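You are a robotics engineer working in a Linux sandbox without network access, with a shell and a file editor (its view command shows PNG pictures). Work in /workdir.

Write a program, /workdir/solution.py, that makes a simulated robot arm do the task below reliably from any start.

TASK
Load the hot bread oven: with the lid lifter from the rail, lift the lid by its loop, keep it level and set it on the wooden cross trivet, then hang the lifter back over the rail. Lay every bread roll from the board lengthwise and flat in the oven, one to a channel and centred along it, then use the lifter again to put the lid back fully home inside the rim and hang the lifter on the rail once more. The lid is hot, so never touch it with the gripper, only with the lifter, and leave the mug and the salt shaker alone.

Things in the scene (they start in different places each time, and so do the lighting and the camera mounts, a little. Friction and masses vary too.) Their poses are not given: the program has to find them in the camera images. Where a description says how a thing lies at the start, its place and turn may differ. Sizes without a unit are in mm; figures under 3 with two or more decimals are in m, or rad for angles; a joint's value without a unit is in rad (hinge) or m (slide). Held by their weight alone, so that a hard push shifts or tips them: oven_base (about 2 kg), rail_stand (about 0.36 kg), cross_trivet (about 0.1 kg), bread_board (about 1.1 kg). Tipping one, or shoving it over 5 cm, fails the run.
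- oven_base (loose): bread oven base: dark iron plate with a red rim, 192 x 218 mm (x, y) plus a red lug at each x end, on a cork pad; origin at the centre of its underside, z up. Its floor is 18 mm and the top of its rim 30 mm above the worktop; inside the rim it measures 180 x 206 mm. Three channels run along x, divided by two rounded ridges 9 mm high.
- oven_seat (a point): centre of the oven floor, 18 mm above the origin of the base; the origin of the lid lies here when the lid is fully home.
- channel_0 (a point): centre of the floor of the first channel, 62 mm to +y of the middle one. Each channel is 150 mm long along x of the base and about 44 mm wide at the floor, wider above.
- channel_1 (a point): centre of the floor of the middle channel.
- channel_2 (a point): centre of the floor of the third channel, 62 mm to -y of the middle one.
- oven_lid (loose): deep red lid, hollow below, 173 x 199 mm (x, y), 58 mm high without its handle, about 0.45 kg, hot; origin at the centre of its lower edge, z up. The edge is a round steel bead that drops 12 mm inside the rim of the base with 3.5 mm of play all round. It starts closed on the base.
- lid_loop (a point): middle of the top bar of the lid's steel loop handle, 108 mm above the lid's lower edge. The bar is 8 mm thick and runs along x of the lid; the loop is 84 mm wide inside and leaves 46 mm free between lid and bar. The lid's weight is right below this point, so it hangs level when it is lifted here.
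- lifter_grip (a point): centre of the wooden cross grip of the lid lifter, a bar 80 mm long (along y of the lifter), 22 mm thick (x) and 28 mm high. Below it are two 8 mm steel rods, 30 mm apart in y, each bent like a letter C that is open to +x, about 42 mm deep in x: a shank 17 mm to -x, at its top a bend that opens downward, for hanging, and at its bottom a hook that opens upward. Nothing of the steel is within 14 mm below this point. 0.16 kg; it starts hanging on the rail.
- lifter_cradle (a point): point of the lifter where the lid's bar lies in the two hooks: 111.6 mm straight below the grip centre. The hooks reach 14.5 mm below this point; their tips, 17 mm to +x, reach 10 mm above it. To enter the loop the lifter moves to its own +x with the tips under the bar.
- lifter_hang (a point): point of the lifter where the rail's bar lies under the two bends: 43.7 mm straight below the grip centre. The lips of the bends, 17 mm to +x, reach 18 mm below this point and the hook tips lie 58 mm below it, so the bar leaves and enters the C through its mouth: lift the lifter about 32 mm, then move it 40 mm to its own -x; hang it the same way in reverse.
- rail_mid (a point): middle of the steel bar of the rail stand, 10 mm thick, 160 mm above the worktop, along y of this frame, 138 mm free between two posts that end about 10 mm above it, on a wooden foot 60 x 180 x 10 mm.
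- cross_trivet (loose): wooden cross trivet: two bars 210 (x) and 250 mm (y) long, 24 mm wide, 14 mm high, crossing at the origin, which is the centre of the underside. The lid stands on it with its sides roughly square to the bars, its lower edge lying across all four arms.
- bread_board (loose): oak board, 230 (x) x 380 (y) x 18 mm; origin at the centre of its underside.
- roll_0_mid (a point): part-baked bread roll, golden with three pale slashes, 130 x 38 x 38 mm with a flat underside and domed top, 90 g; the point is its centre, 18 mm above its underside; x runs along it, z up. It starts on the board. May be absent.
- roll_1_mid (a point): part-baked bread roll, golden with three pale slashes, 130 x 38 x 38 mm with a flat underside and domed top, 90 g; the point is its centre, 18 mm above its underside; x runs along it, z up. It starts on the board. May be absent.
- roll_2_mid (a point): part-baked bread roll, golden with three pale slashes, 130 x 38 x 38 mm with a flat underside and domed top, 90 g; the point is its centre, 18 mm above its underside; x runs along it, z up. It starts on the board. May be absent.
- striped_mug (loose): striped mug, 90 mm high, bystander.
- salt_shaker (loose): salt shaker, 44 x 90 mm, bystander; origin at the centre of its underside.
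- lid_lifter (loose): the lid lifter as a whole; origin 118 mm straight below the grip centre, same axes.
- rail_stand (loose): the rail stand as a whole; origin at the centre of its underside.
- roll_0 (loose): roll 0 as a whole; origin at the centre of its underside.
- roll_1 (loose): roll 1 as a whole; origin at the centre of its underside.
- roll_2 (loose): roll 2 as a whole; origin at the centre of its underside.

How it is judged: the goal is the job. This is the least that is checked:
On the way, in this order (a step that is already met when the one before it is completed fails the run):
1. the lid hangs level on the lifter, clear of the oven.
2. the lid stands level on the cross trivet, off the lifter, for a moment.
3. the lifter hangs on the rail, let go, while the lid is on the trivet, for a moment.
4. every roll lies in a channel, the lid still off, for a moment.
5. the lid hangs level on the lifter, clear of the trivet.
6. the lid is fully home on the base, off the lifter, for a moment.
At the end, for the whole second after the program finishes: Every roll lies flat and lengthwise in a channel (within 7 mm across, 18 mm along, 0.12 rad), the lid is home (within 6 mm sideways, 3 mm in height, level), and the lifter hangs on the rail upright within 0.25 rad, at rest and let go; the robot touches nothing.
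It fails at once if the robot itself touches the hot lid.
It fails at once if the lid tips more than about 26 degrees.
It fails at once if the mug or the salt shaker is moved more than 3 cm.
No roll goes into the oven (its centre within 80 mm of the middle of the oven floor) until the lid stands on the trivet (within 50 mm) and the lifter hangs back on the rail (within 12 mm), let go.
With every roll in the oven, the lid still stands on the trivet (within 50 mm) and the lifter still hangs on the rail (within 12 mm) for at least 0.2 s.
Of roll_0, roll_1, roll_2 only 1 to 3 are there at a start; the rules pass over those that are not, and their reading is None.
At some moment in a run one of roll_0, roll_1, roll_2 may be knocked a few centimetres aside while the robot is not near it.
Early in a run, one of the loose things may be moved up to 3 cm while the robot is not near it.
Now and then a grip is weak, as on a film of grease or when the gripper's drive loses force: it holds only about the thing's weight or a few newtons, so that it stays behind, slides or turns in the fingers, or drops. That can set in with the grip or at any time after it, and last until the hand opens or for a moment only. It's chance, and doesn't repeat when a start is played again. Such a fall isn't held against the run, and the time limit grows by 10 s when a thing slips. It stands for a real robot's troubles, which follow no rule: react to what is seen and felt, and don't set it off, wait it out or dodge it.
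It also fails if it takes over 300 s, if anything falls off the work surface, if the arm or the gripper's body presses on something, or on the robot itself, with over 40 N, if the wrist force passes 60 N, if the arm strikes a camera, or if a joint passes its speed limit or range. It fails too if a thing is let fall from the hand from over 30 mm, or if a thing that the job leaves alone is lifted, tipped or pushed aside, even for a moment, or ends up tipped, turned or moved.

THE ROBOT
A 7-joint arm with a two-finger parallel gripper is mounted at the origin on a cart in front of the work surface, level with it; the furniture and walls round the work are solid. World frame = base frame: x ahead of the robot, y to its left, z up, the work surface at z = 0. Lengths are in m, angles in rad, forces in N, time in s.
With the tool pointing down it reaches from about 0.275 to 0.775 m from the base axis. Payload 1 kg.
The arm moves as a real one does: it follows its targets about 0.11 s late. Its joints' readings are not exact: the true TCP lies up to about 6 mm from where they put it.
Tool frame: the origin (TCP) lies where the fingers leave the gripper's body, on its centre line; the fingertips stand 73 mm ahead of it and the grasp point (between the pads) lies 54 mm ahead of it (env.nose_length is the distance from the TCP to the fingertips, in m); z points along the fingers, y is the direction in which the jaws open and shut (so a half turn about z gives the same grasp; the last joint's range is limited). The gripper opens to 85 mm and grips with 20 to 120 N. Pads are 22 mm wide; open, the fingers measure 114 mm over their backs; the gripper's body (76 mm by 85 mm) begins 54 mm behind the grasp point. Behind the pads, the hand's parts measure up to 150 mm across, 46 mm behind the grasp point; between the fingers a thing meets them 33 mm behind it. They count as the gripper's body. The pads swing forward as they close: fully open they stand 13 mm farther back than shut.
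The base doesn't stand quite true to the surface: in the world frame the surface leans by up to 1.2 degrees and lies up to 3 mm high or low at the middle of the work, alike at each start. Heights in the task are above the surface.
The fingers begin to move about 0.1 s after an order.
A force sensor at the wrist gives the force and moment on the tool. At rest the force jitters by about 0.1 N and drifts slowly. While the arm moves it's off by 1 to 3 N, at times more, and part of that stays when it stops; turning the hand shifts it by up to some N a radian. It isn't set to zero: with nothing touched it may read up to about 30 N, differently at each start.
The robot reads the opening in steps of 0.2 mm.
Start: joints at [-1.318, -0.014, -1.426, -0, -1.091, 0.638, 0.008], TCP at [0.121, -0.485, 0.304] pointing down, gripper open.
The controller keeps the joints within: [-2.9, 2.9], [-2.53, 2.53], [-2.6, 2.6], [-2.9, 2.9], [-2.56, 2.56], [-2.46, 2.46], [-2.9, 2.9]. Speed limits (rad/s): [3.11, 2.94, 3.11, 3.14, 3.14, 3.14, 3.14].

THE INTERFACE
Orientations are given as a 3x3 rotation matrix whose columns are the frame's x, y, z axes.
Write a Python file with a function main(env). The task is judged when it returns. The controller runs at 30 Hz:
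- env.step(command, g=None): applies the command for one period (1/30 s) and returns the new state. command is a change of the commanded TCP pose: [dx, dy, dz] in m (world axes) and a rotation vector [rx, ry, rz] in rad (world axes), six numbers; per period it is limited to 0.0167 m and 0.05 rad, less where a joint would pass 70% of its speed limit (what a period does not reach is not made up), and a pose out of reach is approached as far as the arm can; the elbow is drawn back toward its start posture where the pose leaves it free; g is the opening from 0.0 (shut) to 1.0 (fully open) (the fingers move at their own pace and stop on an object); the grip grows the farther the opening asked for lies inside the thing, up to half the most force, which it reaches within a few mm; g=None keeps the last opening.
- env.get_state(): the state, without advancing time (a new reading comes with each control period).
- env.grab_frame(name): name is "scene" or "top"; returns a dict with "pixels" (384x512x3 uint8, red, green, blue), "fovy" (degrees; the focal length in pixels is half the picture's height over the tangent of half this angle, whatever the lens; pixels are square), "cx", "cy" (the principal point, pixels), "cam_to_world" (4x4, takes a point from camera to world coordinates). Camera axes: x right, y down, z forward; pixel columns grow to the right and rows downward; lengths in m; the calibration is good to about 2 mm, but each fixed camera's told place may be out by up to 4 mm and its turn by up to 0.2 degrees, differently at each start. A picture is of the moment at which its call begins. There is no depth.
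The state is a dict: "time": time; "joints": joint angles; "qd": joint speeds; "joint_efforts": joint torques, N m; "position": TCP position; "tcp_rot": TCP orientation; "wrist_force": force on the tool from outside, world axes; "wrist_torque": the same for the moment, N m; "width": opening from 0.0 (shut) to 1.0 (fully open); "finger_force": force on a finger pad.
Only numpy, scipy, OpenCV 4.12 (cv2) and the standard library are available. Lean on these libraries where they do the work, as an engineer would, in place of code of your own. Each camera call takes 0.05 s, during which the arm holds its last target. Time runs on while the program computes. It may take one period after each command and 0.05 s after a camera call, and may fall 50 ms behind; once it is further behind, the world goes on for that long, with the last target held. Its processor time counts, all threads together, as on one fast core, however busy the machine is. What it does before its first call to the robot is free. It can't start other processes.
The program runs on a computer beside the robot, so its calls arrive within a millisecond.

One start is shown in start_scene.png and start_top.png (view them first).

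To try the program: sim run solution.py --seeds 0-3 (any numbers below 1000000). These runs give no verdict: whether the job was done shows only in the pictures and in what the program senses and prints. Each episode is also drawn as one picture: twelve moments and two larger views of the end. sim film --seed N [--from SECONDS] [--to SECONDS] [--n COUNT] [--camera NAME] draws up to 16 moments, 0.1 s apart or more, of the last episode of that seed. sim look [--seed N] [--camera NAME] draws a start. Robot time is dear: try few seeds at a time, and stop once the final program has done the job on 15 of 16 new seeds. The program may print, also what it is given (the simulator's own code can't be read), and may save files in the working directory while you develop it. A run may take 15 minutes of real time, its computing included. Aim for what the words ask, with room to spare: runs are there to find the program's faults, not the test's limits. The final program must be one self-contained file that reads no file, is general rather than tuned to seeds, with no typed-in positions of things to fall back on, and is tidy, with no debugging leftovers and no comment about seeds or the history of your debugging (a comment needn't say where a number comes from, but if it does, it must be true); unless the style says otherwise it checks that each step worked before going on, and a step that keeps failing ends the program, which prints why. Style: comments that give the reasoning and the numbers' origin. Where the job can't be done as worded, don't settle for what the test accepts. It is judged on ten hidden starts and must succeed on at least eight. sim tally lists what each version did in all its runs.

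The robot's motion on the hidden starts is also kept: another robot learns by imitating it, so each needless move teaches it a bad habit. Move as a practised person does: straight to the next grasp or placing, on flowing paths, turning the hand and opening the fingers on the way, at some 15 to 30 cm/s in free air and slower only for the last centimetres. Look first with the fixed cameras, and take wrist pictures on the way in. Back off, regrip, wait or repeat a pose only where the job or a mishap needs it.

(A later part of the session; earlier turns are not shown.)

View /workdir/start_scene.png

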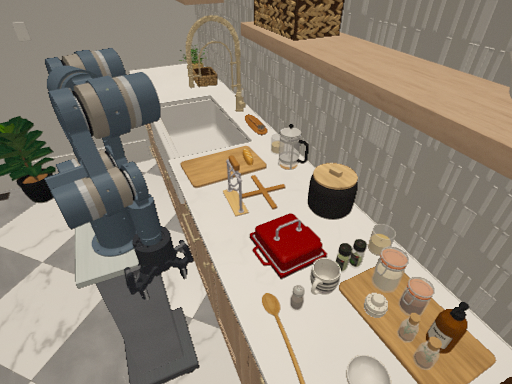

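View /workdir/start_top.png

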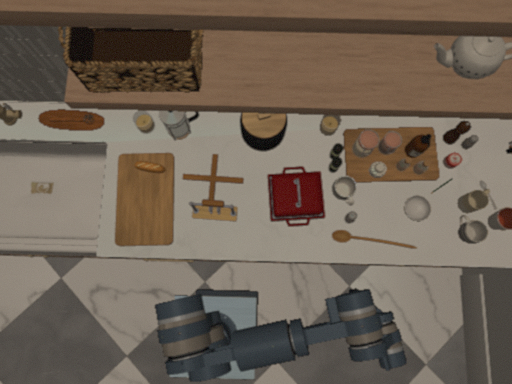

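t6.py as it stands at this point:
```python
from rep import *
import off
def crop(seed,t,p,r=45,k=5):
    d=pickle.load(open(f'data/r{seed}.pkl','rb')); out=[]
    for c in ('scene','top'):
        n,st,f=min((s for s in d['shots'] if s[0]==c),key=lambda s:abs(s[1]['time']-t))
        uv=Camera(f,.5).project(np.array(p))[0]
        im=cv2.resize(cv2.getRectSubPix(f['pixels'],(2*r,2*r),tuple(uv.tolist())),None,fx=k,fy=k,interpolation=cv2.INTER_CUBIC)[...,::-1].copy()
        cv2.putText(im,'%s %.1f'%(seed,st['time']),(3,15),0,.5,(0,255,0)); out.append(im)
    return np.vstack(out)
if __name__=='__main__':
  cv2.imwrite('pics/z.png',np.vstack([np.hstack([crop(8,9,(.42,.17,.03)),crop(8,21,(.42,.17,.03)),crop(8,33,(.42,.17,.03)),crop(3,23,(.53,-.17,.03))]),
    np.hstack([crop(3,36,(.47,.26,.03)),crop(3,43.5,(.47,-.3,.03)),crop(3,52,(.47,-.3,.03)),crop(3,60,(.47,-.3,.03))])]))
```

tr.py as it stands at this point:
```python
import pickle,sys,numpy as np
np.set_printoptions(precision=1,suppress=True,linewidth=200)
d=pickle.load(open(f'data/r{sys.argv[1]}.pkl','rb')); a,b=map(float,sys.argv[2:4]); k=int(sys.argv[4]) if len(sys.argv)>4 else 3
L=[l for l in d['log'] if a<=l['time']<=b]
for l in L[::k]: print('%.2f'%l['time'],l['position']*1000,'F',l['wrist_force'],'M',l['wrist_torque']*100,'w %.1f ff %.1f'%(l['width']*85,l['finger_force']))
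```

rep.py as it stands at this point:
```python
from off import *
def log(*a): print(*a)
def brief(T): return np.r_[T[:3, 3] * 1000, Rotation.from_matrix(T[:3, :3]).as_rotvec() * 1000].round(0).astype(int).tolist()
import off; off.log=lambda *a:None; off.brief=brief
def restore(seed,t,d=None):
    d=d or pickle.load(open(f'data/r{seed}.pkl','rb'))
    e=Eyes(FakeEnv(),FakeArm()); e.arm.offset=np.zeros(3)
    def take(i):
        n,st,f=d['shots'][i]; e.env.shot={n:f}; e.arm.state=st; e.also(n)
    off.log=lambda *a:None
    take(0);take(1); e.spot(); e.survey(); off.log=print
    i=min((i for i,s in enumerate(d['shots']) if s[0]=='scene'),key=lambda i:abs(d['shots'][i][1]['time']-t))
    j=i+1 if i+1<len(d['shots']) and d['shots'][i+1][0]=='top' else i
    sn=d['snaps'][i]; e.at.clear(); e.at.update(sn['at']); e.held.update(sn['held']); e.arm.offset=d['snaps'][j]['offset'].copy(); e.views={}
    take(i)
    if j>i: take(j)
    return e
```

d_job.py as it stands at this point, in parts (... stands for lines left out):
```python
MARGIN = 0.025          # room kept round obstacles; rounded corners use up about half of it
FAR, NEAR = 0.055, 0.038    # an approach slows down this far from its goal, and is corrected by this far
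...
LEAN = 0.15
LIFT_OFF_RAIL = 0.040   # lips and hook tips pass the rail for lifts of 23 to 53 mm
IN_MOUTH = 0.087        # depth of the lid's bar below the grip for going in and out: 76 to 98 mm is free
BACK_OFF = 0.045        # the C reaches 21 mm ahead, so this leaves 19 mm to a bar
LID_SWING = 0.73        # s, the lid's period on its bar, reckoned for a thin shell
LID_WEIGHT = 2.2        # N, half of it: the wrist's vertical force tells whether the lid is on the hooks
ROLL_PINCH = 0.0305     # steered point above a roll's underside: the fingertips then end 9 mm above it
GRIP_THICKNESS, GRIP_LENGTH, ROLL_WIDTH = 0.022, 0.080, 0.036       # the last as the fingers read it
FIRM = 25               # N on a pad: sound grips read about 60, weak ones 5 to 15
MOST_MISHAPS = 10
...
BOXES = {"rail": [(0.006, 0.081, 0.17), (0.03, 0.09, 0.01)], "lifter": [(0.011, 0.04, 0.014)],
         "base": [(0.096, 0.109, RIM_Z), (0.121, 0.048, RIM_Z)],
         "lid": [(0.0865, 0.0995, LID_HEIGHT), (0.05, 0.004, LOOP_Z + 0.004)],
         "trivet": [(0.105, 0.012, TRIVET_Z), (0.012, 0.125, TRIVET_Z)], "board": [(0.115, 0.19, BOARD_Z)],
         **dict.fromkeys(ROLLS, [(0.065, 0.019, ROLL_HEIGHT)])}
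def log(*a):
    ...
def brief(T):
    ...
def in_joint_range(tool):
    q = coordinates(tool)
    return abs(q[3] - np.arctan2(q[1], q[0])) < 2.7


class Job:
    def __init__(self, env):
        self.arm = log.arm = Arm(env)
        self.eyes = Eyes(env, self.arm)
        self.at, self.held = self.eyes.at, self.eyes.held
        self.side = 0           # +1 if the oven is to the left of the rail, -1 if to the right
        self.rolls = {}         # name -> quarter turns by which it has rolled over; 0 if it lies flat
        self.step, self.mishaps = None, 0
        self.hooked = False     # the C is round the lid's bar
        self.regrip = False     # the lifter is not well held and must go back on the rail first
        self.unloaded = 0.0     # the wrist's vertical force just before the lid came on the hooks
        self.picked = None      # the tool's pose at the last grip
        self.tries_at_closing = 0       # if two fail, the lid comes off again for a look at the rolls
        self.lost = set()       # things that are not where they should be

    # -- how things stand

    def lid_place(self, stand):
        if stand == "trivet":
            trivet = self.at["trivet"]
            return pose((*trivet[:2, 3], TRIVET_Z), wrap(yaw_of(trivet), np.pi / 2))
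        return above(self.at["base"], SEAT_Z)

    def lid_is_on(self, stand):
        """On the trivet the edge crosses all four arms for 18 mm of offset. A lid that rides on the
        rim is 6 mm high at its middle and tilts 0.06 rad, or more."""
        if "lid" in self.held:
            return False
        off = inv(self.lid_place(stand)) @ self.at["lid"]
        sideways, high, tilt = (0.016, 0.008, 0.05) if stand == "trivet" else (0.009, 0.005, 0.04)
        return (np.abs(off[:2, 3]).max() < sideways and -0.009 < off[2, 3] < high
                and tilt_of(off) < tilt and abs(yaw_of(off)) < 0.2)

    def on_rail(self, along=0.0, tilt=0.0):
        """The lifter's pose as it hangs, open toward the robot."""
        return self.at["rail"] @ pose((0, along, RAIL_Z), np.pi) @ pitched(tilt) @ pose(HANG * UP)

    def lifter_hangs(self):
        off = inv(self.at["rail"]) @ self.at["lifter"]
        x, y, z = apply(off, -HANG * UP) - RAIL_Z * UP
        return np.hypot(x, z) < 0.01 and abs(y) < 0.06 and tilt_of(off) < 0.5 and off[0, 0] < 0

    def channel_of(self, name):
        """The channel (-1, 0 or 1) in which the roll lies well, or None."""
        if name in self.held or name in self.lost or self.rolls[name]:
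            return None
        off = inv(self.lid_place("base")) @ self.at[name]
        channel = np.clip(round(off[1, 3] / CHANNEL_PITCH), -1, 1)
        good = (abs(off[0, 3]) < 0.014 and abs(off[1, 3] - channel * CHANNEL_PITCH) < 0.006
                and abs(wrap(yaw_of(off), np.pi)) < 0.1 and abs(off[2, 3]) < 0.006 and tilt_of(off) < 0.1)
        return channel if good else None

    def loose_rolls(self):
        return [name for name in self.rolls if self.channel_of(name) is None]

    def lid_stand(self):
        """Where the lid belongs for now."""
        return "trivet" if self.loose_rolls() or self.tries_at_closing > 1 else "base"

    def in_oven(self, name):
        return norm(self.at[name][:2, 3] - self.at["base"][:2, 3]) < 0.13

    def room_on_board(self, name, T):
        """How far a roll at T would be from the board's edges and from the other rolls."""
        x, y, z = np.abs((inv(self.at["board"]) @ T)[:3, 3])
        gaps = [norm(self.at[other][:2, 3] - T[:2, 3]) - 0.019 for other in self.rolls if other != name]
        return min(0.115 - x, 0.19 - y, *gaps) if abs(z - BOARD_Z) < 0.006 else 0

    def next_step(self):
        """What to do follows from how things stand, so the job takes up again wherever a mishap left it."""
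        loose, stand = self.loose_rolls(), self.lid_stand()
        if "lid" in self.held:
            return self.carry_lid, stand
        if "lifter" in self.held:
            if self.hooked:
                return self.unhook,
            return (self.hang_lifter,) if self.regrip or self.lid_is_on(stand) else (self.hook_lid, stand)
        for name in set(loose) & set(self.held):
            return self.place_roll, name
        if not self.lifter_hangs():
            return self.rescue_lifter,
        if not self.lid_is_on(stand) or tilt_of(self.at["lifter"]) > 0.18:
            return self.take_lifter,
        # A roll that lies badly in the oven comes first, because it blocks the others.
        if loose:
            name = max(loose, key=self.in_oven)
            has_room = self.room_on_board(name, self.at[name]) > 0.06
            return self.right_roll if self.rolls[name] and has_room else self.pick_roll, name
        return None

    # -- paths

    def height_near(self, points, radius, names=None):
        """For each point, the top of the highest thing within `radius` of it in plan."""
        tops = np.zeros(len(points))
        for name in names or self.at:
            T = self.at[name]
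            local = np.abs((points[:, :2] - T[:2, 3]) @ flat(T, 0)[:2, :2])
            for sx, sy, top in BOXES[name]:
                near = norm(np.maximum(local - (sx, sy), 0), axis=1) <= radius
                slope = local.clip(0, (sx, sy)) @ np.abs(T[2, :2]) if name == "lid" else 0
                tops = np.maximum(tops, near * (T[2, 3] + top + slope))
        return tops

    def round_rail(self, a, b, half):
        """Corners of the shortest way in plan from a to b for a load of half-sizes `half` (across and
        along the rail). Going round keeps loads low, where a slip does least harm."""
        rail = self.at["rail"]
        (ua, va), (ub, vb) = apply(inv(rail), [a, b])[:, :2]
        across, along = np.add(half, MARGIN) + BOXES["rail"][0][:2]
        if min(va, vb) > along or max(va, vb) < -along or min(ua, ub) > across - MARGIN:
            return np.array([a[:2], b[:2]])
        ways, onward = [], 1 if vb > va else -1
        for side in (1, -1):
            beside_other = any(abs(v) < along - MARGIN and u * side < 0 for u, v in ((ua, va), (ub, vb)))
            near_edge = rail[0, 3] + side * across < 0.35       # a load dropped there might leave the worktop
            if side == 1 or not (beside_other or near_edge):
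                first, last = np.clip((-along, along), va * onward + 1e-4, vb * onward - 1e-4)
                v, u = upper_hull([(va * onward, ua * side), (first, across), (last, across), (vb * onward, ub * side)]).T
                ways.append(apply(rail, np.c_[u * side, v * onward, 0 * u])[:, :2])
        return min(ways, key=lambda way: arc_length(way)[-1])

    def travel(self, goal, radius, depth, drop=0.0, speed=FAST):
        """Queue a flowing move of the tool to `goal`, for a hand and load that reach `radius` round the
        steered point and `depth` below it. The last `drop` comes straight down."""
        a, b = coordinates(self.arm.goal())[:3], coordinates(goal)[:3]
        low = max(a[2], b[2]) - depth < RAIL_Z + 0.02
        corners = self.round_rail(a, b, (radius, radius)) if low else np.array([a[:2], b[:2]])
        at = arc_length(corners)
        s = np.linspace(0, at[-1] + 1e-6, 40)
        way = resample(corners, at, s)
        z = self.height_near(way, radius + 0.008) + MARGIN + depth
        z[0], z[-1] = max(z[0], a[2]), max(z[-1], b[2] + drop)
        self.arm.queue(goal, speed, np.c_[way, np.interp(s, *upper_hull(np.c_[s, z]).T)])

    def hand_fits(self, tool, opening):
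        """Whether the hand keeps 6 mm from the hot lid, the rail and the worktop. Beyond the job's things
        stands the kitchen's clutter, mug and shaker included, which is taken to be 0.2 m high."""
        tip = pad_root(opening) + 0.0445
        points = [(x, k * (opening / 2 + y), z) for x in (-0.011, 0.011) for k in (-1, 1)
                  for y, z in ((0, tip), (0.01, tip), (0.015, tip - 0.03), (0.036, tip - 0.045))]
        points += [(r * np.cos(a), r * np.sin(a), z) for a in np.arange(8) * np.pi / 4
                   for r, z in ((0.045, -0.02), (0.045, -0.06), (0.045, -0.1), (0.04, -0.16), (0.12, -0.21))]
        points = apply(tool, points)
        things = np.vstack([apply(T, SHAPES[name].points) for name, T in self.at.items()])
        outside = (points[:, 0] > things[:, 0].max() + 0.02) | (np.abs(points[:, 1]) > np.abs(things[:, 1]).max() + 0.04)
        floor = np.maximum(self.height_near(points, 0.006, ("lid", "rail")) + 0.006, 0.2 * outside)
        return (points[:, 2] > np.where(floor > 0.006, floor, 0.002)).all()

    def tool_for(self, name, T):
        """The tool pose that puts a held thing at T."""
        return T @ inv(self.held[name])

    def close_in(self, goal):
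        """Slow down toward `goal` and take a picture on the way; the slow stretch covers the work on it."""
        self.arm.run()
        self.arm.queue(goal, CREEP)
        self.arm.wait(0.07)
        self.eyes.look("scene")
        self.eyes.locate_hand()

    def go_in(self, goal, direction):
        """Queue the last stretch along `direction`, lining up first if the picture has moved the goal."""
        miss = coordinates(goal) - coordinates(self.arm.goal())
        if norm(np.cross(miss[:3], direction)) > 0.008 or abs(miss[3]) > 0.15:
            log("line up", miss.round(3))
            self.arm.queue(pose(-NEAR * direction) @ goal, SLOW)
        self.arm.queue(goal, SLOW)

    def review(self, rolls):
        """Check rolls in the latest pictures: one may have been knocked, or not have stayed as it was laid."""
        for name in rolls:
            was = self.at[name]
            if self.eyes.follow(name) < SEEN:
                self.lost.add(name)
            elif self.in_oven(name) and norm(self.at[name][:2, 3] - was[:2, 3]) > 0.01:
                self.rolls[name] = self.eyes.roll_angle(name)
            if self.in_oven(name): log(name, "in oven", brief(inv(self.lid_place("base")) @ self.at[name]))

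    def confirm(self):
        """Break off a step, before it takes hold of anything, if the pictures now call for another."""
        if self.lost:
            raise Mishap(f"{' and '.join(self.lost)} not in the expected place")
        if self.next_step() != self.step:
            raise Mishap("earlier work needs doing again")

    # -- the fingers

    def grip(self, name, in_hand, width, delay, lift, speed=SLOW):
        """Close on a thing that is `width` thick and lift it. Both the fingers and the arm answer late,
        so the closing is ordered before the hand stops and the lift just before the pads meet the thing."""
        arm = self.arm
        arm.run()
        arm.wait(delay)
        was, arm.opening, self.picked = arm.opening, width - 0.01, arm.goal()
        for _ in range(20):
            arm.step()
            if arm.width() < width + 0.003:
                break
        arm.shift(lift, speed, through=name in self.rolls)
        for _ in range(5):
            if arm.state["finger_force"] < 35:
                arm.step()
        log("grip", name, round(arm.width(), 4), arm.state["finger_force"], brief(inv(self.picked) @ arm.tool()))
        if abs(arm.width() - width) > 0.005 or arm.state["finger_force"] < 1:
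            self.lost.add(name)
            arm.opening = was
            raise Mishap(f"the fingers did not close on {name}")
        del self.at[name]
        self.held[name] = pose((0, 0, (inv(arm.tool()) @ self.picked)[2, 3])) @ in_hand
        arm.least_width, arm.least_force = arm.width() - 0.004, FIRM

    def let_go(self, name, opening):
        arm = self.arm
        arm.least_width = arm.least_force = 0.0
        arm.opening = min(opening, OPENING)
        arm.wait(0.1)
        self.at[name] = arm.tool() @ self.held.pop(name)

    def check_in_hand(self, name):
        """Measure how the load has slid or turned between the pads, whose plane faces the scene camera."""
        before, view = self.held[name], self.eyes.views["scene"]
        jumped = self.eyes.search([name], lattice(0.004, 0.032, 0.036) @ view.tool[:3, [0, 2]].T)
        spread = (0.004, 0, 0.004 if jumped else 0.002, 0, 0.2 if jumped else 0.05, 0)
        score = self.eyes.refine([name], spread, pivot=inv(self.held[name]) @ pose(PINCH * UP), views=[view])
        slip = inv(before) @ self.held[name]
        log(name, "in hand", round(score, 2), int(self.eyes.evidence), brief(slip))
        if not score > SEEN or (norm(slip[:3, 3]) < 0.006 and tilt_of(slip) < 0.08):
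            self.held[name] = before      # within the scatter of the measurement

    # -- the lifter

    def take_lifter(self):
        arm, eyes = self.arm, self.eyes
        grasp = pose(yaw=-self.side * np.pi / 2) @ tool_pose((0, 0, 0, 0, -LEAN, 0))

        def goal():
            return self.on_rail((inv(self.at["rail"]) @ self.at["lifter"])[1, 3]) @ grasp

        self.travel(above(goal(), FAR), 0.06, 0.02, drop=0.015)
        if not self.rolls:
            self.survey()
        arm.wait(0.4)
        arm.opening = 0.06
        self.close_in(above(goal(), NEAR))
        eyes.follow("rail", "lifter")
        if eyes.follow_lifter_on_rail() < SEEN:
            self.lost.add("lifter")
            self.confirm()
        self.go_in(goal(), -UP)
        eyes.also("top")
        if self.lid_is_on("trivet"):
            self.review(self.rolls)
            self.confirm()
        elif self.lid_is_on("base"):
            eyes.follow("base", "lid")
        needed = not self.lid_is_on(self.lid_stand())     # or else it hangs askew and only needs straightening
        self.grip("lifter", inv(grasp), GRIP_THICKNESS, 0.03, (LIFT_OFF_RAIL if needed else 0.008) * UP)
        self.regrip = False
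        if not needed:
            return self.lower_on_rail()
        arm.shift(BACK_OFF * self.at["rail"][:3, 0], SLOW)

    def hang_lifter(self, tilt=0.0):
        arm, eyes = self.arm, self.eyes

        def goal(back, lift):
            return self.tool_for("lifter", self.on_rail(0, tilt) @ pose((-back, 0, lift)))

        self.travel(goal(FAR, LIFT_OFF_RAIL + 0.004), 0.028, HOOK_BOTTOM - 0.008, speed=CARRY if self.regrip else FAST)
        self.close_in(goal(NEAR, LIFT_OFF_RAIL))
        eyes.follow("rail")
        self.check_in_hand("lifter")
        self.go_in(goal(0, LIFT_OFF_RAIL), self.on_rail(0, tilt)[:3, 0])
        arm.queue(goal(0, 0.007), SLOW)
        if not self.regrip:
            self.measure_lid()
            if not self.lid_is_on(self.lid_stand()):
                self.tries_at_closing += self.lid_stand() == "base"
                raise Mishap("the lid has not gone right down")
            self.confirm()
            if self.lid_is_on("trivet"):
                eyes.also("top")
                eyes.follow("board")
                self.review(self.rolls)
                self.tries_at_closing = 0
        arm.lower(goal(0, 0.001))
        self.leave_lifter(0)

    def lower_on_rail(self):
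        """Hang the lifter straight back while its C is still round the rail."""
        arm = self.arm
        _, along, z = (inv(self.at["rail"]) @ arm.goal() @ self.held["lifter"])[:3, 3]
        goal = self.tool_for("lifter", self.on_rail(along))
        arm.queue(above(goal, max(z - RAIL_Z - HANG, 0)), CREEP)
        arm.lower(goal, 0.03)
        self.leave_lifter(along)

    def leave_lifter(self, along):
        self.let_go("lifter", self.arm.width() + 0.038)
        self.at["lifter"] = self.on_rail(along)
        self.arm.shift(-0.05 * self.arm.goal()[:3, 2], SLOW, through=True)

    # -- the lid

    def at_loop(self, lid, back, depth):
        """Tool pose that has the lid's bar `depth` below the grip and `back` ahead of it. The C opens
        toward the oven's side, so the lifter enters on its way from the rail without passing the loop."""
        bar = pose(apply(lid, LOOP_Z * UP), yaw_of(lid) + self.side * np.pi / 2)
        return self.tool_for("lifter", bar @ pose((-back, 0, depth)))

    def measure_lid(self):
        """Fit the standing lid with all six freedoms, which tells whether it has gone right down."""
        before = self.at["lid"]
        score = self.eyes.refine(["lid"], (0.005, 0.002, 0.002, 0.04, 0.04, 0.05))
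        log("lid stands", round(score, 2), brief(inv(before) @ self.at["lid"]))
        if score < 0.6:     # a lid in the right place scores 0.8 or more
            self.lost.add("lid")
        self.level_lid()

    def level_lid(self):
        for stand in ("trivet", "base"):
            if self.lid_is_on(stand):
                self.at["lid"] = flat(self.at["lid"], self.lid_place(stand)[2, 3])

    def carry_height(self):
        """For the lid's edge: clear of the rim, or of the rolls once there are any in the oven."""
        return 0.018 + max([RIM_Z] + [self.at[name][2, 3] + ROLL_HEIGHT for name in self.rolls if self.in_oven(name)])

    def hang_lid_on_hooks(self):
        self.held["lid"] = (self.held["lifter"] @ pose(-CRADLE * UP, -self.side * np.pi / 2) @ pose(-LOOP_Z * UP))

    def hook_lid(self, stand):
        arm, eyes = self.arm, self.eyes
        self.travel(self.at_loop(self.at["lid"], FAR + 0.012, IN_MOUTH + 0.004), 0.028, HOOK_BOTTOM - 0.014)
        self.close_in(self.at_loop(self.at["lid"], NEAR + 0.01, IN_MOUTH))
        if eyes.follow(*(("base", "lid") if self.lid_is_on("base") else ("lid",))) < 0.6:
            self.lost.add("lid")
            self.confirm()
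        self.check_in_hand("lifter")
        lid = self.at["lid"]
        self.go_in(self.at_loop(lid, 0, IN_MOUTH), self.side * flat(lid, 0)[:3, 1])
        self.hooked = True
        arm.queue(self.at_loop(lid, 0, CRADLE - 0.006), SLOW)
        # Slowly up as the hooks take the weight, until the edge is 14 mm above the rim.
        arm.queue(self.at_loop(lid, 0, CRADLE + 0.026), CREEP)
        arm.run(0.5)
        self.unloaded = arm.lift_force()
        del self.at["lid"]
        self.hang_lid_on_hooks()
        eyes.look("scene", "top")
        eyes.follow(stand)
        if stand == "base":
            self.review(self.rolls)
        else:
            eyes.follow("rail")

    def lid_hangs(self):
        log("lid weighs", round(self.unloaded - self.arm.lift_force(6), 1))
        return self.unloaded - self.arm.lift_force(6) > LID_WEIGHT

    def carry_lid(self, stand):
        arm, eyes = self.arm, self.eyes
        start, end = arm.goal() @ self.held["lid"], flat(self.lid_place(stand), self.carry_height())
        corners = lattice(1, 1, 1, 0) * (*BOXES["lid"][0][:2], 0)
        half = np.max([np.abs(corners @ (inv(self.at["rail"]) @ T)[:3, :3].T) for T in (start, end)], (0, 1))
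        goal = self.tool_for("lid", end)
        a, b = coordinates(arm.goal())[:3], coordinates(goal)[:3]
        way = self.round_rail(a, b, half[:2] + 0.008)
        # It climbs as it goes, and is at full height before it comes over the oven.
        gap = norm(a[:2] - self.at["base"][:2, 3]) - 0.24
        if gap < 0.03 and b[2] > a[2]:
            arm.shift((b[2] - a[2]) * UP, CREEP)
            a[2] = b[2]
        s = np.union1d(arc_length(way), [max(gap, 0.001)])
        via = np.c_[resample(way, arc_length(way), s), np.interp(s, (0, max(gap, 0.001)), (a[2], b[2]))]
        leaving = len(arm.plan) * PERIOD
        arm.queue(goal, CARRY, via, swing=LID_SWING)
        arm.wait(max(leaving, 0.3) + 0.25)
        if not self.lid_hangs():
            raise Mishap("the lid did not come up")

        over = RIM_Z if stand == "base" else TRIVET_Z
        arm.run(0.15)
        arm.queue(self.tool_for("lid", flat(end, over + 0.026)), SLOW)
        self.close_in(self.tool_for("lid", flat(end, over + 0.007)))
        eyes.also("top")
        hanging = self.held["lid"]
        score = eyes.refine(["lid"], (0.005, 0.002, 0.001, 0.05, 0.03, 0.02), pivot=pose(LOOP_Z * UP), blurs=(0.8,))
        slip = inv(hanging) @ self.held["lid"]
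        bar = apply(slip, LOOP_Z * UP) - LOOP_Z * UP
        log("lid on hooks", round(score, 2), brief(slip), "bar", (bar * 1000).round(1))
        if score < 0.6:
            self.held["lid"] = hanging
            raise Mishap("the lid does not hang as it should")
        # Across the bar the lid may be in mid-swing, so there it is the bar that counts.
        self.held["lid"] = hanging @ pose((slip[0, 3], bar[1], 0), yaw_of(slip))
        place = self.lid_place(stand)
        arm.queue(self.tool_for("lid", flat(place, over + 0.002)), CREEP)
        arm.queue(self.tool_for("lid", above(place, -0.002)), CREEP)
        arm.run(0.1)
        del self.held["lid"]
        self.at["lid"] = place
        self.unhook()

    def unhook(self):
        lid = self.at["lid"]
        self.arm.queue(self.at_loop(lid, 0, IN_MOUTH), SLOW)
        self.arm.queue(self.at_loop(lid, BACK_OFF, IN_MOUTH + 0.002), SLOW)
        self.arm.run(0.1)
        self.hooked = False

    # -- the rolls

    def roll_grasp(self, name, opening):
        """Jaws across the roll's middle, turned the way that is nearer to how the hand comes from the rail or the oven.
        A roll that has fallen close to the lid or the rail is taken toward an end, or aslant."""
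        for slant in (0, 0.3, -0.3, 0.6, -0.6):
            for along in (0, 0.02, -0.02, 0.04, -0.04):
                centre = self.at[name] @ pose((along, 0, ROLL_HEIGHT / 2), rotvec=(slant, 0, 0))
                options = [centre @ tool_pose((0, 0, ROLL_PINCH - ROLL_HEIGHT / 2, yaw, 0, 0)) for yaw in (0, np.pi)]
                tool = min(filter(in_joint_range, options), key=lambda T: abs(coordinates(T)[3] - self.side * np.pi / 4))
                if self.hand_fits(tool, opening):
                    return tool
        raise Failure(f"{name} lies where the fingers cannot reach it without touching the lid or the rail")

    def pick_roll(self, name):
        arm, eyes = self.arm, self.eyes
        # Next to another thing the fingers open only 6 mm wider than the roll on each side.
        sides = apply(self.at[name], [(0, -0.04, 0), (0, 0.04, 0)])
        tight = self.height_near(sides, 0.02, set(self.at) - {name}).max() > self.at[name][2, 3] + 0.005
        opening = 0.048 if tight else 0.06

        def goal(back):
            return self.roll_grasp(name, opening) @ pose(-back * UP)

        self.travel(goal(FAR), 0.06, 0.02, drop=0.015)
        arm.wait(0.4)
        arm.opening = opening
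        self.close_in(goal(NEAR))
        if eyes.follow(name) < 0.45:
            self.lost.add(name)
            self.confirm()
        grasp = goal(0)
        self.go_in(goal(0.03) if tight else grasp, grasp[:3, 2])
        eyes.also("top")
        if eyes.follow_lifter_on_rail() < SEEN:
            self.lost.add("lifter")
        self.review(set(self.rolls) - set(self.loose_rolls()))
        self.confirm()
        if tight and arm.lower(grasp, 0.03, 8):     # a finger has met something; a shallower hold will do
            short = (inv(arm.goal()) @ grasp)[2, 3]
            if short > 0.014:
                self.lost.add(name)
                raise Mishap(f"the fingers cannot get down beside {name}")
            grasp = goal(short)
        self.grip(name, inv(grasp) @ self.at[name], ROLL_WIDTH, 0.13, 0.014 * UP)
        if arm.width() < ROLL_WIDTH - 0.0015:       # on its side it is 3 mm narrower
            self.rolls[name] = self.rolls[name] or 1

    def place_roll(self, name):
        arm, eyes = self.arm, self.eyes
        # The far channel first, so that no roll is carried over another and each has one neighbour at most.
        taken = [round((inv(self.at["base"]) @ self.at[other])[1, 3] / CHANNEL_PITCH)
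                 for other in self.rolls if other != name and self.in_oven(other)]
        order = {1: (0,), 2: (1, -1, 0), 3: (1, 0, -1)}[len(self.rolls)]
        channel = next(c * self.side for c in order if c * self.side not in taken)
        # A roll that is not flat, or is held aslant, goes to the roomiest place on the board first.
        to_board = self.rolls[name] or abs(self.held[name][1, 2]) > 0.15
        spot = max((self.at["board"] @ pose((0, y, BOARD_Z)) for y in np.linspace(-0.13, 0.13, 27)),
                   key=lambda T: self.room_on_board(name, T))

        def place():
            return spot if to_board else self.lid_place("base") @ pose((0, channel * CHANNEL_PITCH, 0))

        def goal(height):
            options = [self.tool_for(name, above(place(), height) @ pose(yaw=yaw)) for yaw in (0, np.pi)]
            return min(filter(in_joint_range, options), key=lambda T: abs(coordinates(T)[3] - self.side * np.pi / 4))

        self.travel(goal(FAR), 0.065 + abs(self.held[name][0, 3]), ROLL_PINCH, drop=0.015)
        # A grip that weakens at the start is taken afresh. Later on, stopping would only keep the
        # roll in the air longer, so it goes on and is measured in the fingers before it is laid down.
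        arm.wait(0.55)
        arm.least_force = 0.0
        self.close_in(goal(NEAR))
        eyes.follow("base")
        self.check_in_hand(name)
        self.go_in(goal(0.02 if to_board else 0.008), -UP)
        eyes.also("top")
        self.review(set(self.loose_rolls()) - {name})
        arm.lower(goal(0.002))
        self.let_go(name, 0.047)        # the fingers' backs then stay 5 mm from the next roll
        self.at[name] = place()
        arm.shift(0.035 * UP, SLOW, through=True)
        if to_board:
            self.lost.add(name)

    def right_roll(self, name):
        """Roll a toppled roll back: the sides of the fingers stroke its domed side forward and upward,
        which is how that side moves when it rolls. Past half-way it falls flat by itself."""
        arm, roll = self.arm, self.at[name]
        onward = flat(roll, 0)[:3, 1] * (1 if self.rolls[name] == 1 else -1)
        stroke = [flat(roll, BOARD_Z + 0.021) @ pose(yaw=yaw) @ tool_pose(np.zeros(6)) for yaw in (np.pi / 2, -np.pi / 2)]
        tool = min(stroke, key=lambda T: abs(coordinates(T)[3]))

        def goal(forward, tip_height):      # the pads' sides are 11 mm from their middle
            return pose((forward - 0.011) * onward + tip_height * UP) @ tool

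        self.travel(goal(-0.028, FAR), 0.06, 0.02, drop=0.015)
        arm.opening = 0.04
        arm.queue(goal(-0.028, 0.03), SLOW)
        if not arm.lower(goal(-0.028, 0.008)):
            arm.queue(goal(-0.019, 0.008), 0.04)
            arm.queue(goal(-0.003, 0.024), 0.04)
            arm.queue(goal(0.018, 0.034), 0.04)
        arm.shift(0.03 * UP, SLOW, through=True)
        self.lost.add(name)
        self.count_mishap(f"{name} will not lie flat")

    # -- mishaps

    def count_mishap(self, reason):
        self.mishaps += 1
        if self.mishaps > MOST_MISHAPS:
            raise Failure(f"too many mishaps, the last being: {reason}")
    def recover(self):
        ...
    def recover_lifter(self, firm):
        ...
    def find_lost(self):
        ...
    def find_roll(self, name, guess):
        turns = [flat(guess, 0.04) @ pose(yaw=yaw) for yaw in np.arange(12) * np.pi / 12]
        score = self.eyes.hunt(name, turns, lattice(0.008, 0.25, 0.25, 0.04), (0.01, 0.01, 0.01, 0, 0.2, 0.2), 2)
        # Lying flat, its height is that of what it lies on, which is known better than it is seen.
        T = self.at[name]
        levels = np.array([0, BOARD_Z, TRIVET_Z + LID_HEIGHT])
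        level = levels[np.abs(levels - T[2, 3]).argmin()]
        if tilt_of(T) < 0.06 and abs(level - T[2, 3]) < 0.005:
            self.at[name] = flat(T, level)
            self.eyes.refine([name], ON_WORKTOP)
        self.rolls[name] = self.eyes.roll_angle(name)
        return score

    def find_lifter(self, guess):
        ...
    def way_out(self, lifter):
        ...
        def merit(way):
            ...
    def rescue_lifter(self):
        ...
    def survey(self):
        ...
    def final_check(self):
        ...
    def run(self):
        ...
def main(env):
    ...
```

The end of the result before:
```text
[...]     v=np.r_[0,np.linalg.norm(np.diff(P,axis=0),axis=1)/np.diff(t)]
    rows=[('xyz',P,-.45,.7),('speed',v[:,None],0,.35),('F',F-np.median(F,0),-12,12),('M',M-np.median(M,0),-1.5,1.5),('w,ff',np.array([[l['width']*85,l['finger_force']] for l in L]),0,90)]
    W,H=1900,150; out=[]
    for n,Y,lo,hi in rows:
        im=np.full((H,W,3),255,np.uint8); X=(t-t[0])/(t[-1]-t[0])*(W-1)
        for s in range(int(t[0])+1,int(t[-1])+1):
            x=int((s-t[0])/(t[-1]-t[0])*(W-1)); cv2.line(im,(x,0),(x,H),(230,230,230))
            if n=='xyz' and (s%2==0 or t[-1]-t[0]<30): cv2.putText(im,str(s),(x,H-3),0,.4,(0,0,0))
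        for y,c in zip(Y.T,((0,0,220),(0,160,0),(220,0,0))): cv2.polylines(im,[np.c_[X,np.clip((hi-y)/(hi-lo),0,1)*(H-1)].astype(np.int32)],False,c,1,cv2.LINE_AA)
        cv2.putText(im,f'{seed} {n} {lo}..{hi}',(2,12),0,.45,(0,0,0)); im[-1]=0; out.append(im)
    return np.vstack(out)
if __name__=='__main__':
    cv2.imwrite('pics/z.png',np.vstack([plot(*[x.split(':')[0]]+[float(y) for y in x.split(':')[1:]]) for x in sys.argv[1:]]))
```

```bash
cd /workdir; export OMP_NUM_THREADS=1; cp data/r1.pkl data/rright.pkl; cp data/r12.pkl data/rnear12.pkl; cp data/r3.pkl data/rnear3.pkl; python3 - <<'E'
from t6 import *
cv2.imwrite('pics/z.png',np.vstack([np.hstack([crop('right',t,(.45,-.26,.04),r=30,k=6) for t in (34.5,42.7,52.5,61.5,69.5)]),np.hstack([crop('right',t,(.45,-.26,.04),r=30,k=6) for t in (77.7,86,103.6,111.7,120)])]))
E
python3 tr.py right 38 41 2
```

View /workdir/pics/z.png

```text
38.02 [ 354.1 -271.1  177.7] F [ 1.8  0.6 -2.2] M [2.4 1.2 1.6] w 40.1 ff 0.0
38.08 [ 365.8 -263.6  168.1] F [ 1.4  0.7 -3.5] M [3.5 0.3 1.7] w 40.1 ff 0.0
38.15 [ 375.3 -258.   159.2] F [ 2.6  1.1 -2.1] M [ 2.  -2.7  2. ] w 40.1 ff 0.0
38.22 [ 381.7 -254.6  151.7] F [ 3.   0.5 -3.1] M [ 5.3 -1.9  1.6] w 40.1 ff 0.0
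38.28 [ 386.  -253.8  146.5] F [ 3.3  0.1 -2.4] M [ 2.8 -1.7  0.7] w 40.1 ff 0.0
38.35 [ 388.8 -254.7  142.2] F [ 3.2 -0.3 -1.1] M [-0.4 -0.1  2.5] w 40.1 ff 0.0
38.42 [ 389.6 -255.3  136.8] F [ 2.3  0.7 -1.6] M [-0.   0.4  1.5] w 40.1 ff 0.0
38.48 [ 389.3 -255.1  130.3] F [ 2.7  0.2 -1.9] M [0.5 2.4 1. ] w 40.1 ff 0.0
38.55 [ 388.6 -254.7  124.3] F [ 2.9  0.6 -3. ] M [1.2 2.7 2.3] w 40.1 ff 0.0
38.62 [ 388.3 -254.5  119.8] F [ 2.5  0.2 -2.5] M [1.7 2.7 2.6] w 40.1 ff 0.0
38.68 [ 388.4 -254.6  116.8] F [ 2.2  0.4 -2.2] M [1.3 2.1 1.1] w 40.1 ff 0.0
38.75 [ 388.9 -254.8  114.6] F [ 2.4 -0.  -1.8] M [0.3 1.9 1. ] w 40.1 ff 0.0
38.82 [ 389.3 -254.8  112.3] F [ 2.5 -0.3 -1.5] M [-0.3  1.2  1. ] w 40.1 ff 0.0
38.88 [ 389.5 -254.7  109.8] F [ 2.2  0.  -2.4] M [0.7 2.7 2.2] w 40.1 ff 0.0
38.95 [ 389.5 -254.6  107.1] F [ 2.   0.4 -2.1] M [1.5 2.4 1.3] w 40.1 ff 0.0
39.02 [ 389.2 -254.6  104.4] F [ 1.8  0.4 -2. ] M [0.4 3.6 1.8] w 40.1 ff 0.0
39.08 [ 389.  -254.5  102.2] F [ 2.   0.2 -2.4] M [0.5 1.7 1.5] w 40.1 ff 0.0
39.15 [ 388.9 -254.4  100.8] F [ 2.1  0.1 -2.1] M [1.3 2.9 0.7] w 40.1 ff 0.0
39.22 [ 389.  -254.5  100.2] F [ 2.   0.3 -1.9] M [0.2 3.3 2.1] w 40.1 ff 0.0
39.28 [ 389.2 -254.5  100. ] F [ 1.9  0.  -1.8] M [0.  3.4 0.3] w 40.1 ff 0.0
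39.35 [ 389.5 -254.1   99.2] F [ 2.   0.2 -1.9] M [-0.5  2.1  0.8] w 40.1 ff 0.0
39.42 [ 390.3 -253.6   98. ] F [ 1.5  0.3 -2.4] M [2.5 5.1 0.3] w 40.1 ff 0.0
39.48 [ 392.7 -253.7   97.9] F [ 1.9  0.4 -2.4] M [1.5 3.5 1.2] w 40.1 ff 0.0
39.55 [ 395.6 -254.    98.9] F [ 2.2  0.2 -1.9] M [1.9 0.9 0.4] w 40.1 ff 0.0
39.62 [ 398.5 -254.5  100.7] F [ 2.6 -0.4 -2.2] M [ 1.5  2.  -0. ] w 40.1 ff 0.0
39.68 [ 400.9 -254.7  102.8] F [ 2.3  0.2 -2.1] M [0.9 3.5 1.7] w 40.1 ff 0.0
39.75 [ 402.9 -254.9  104.9] F [ 2.1  0.3 -2.1] M [1.2 6.4 0.3] w 40.1 ff 0.1
39.82 [ 404.8 -255.   107.1] F [ 1.6  0.3 -2.2] M [0.3 6.3 1.5] w 40.1 ff 0.1
39.88 [ 406.7 -255.2  109.2] F [ 1.7 -0.3 -2.5] M [1.  5.7 1.3] w 40.1 ff 0.1
39.95 [ 408.5 -255.4  111.2] F [ 2.1 -0.4 -2.5] M [1.8 6.9 0.9] w 40.1 ff 0.1
40.02 [ 410.4 -255.5  113.1] F [ 2.  -0.2 -3. ] M [1.9 4.8 1.2] w 40.1 ff 0.1
40.08 [ 412.3 -255.5  114.9] F [ 1.6 -0.4 -2.6] M [2.2 6.5 0.5] w 40.1 ff 0.1
40.15 [ 414.2 -255.5  116.6] F [ 1.8  0.4 -2.4] M [0.6 5.2 1.3] w 40.1 ff 0.1
40.22 [ 416.4 -255.6  118. ] F [ 2.   0.6 -2.4] M [0.8 6.9 0.3] w 40.1 ff 0.1
40.28 [ 418.7 -255.6  119.2] F [ 2.2  0.4 -2.3] M [1.1 6.3 1.1] w 40.1 ff 0.1
40.35 [ 421.  -255.7  120.2] F [ 2.  -0.3 -2. ] M [0.8 7.5 1. ] w 40.1 ff 0.1
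40.42 [ 423.3 -255.7  121.3] F [ 2.2  0.1 -2.1] M [0.8 6.  0.7] w 40.1 ff 0.1
40.48 [ 425.6 -255.7  122.4] F [ 2.   0.  -2.5] M [1.6 7.  1.5] w 40.1 ff 0.1
40.55 [ 428.  -255.8  123.6] F [ 1.9 -0.2 -2.6] M [1.7 5.9 1.9] w 40.1 ff 0.1
40.62 [ 430.3 -255.9  124.8] F [ 2.2 -0.1 -2.8] M [2.3 5.7 0.4] w 40.1 ff 0.1
40.68 [ 432.2 -255.9  126.3] F [ 2.  -0.3 -2.8] M [1.4 5.2 2.4] w 40.1 ff 0.1
40.75 [ 433.9 -256.1  128.7] F [ 2.2  0.2 -2.5] M [0.9 3.8 0.6] w 40.1 ff 0.0
40.82 [ 435.1 -256.4  131.7] F [ 2.9 -0.2 -2.1] M [-1.1 -0.7  1.3] w 40.1 ff 0.0
40.88 [ 434.6 -256.   135.8] F [ 1.7  0.5 -2.4] M [0.4 2.6 1.5] w 40.1 ff 0.0
40.95 [ 434.  -255.6  142.4] F [ 2.1 -0.5 -2. ] M [-0.1  3.2 -0.3] w 40.1 ff 0.0
```

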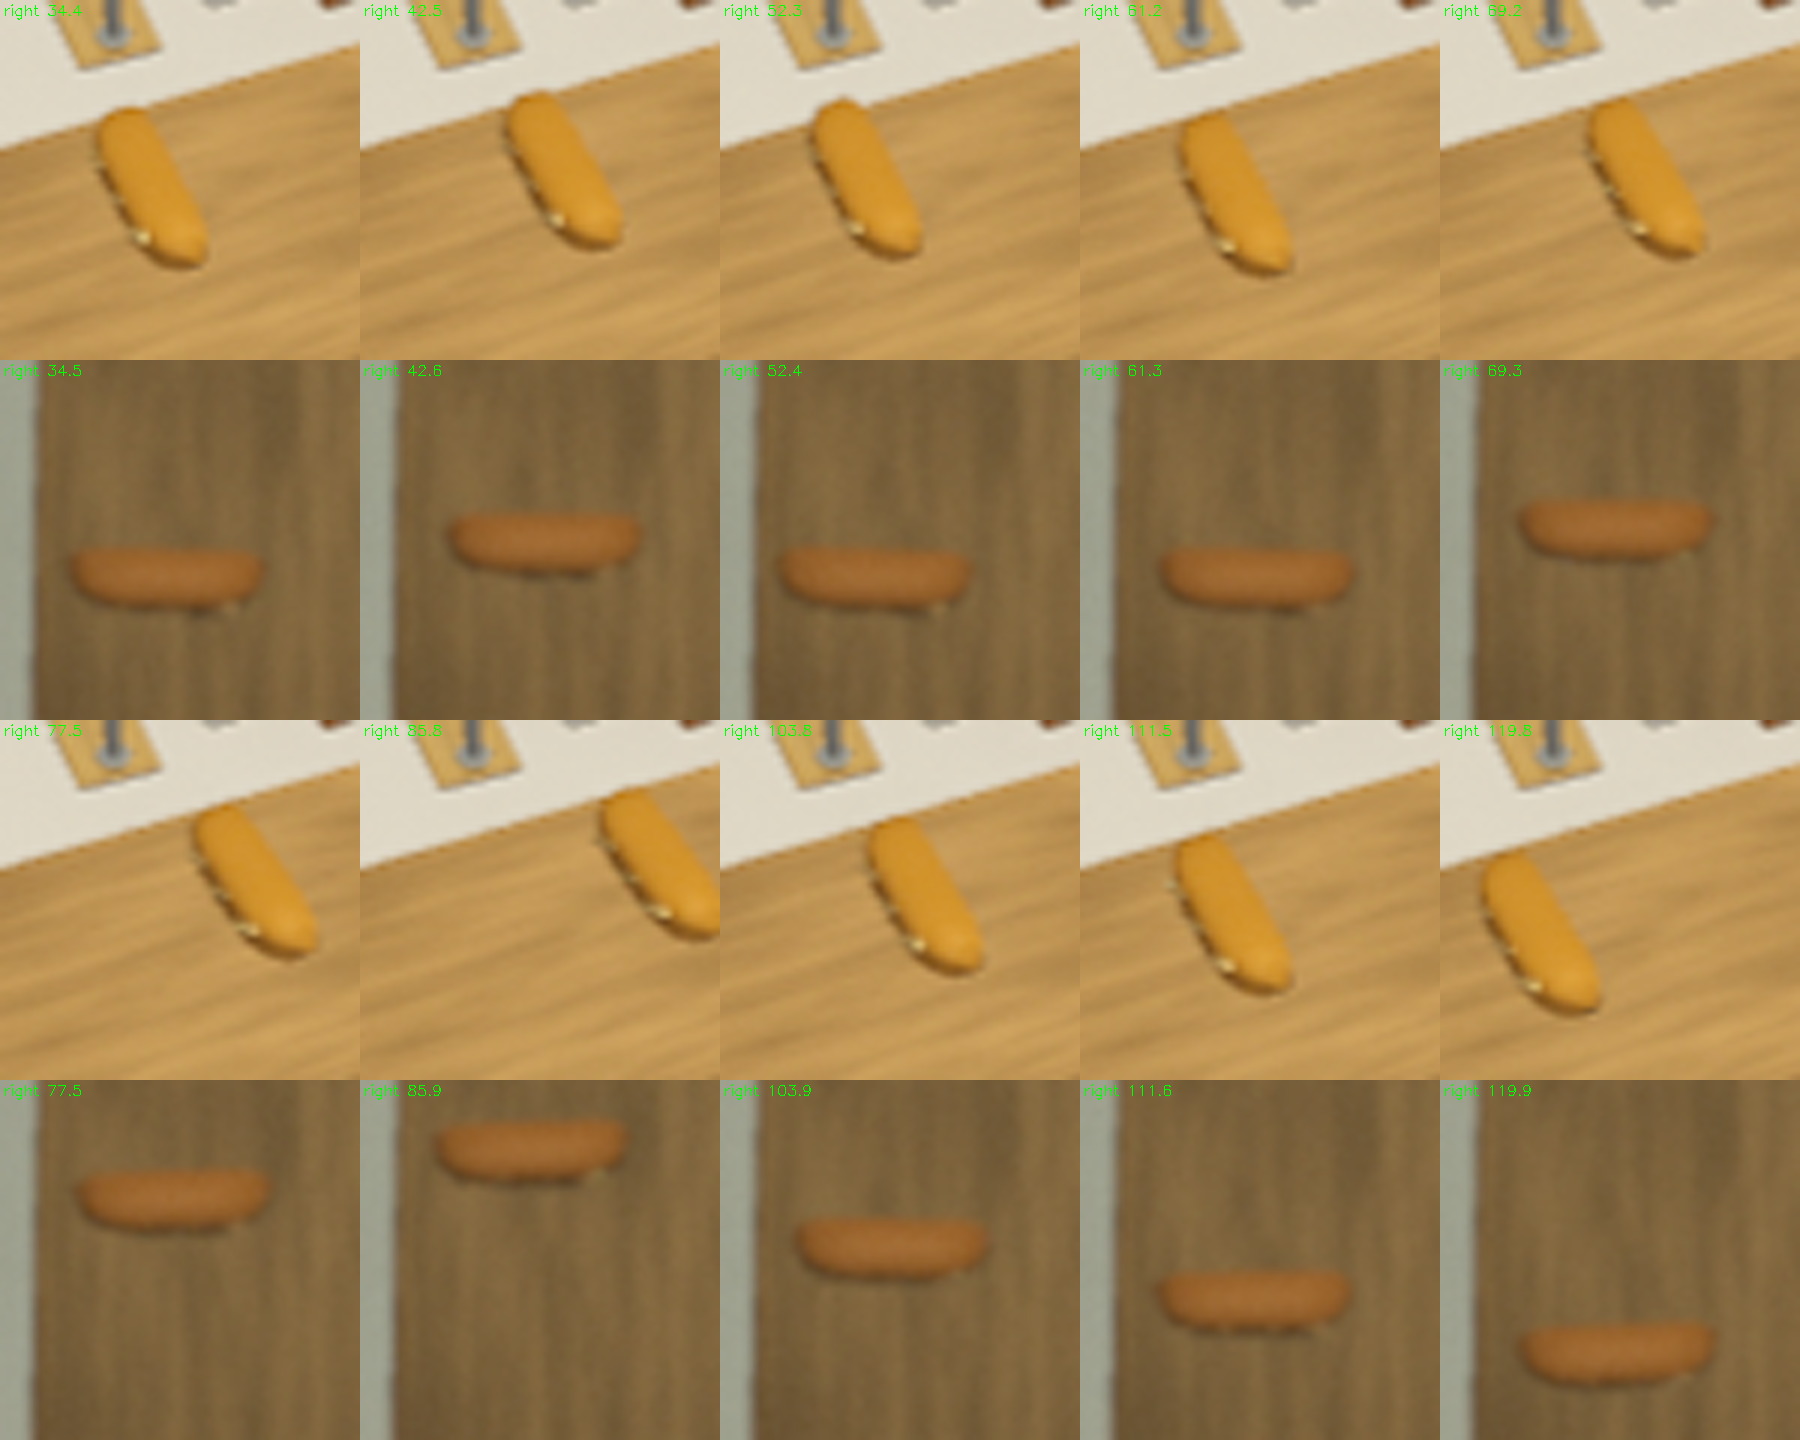

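```bash
cd /workdir; export OMP_NUM_THREADS=1; python3 - <<'E'
import re
s=open('d_job.py').read()
def rep(a,b):
    global s
    assert s.count(a)==1,(s.count(a),a)
    s=s.replace(a,b)
def cut(a,b,new=''):
    global s
    i=s.index(a); j=s.index(b,i); s=s[:i]+new+s[j:]
cut('    def room_on_board','    def next_step')
rep('''            return self.place_roll, name
''','''            return self.right_roll if self.rolls[name] else self.place_roll, name
''')
cut('        # A roll that lies badly in the oven comes first','        return None\n\n    # -- paths','''        # A roll that lies badly in the oven comes first, because it blocks the others; then the nearest.
        if loose:
            return self.pick_roll, min(loose, key=lambda name: (not self.in_oven(name), self.at[name][0, 3]))
''')
cut('    def roll_grasp','    def pick_roll','''    def roll_grasp(self, name, opening):
        """Jaws across the roll's middle, turned the way that is nearer to how the hand comes from the rail or the oven.
        A roll that has fallen close to the lid or the rail is taken toward an end, or aslant; a slanting hand
        goes less deep, to keep its lower finger off the ground."""
        dome = 0.4 * np.sign(self.rolls[name])
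        for slant in sorted((0, 0.2, -0.2, 0.4, -0.4), key=lambda slant: abs(slant - dome)):
            for along in (0, 0.02, -0.02, 0.04, -0.04):
                centre = self.at[name] @ pose((along, 0, ROLL_HEIGHT / 2), rotvec=(slant, 0, 0))
                height = ROLL_PINCH - ROLL_HEIGHT / 2 + 0.016 * abs(slant)
                options = [centre @ tool_pose((0, 0, height, yaw, 0, 0)) for yaw in (0, np.pi)]
                tool = min(filter(in_joint_range, options), key=lambda T: abs(coordinates(T)[3] - self.side * np.pi / 4))
                if self.hand_fits(tool, opening):
                    return tool, centre @ pose((-along, 0, -ROLL_HEIGHT / 2))
        raise Failure(f"{name} lies where the fingers cannot reach it without touching the lid or the rail")

''')
rep('''        opening = 0.048 if tight else 0.06

        def goal(back):
            return self.roll_grasp(name, opening) @ pose(-back * UP)
''','''        tight = tight or self.rolls[name]
        opening = 0.051 if self.rolls[name] else 0.048 if tight else 0.06

        def goal(back):
            return self.roll_grasp(name, opening)[0] @ pose(-back * UP)
''')
rep('''        grasp = goal(0)
''','''        grasp, roll = self.roll_grasp(name, opening)
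''')
rep('inv(grasp) @ self.at[name], ROLL_WIDTH','inv(grasp) @ roll, ROLL_WIDTH')
cut('        # A roll that is not flat, or is held aslant','        def goal(height)','''
        def place():
            return self.lid_place("base") @ pose((0, channel * CHANNEL_PITCH, 0))

''')
rep('goal(0.02 if to_board else 0.008)','goal(0.008)')
cut('        if to_board:\n            self.lost.add(name)','    # -- mishaps','''
    def right_roll(self, name):
        """A toppled roll was taken with the hand slanting toward its dome. Let go with the hand slanting the other
        way, it has turned back 1.25 rad and falls flat by itself. The near end of the board, emptied first, is
        the place for it: there the hand leans out toward the robot, over nothing."""
        arm, over, board = self.arm, np.sign(self.rolls[name]), self.at["board"]
        spot = apply(board, (0, -0.1 * np.sign(board[0, 1]), BOARD_Z))

        def goal(height):
            centre = pose(spot + height * UP, over * np.pi / 2) @ pose(rotvec=(-over * 0.85, 0, 0))
            return self.tool_for(name, centre @ pose(-ROLL_HEIGHT / 2 * UP))

        arm.least_force = 0.0
        self.travel(goal(0.06), 0.1, ROLL_PINCH + 0.01, drop=0.015, speed=CARRY)
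        arm.run()
        arm.lower(goal(0.03))
        self.let_go(name, arm.width() + 0.008)
        arm.wait(0.2)
        arm.shift(-0.04 * arm.goal()[:3, 2], CREEP)
        self.lost.add(name)
        self.count_mishap(f"{name} will not lie flat")

''')
rep('if abs(arm.width() - width) > 0.005 or','if abs(arm.width() - width) > 0.008 or')
rep('((0, tip), (0.01, tip),','((0, tip), (0.008, tip),')
rep('''        score = self.eyes.hunt(name, turns, lattice(0.008, 0.25, 0.25, 0.04), (0.01, 0.01, 0.01, 0, 0.2, 0.2), 2)
''','''        offsets = lattice(0.008, 0.25, 0.25, 0)
        tops = self.height_near(guess[:3, 3] + offsets, 0.04)      # it cannot lie higher than what is under it
        offsets = np.vstack([offsets[z < tops + 0.008] + (z - 0.04) * UP for z in np.arange(11) * 0.008])
        score = self.eyes.hunt(name, turns, offsets, (0.01, 0.01, 0.01, 0, 0.2, 0.2), 2)
''')
open('d_job.py','w').write(s)
E
python3 - <<'E'
from rep import *
for s in range(16):
    e=start(first(s)); b=e.at['board']
    print(s, b[:2,3].round(3), round(yaw_of(b),2), sorted((round(float((inv(b)@e.at[n])[1,3]*np.sign(b[0,1])),3), round(float((inv(b)@e.at[n])[0,3]),3), round(float(wrap(yaw_of(inv(b)@e.at[n]),np.pi)),2)) for n in ROLLS if n in e.at))
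E
```

```text
Traceback (most recent call last):
  File "<stdin>", line 3, in <module>
  File "/workdir/off.py", line 15, in start
    e=Eyes(FakeEnv(),FakeArm()); e.scores=[]; setshot(e,shot); e.spot(); e.survey(); return e
                                                               ~~~~~~^^
  File "<string>", line 622, in spot
KeyError: 'top'
```

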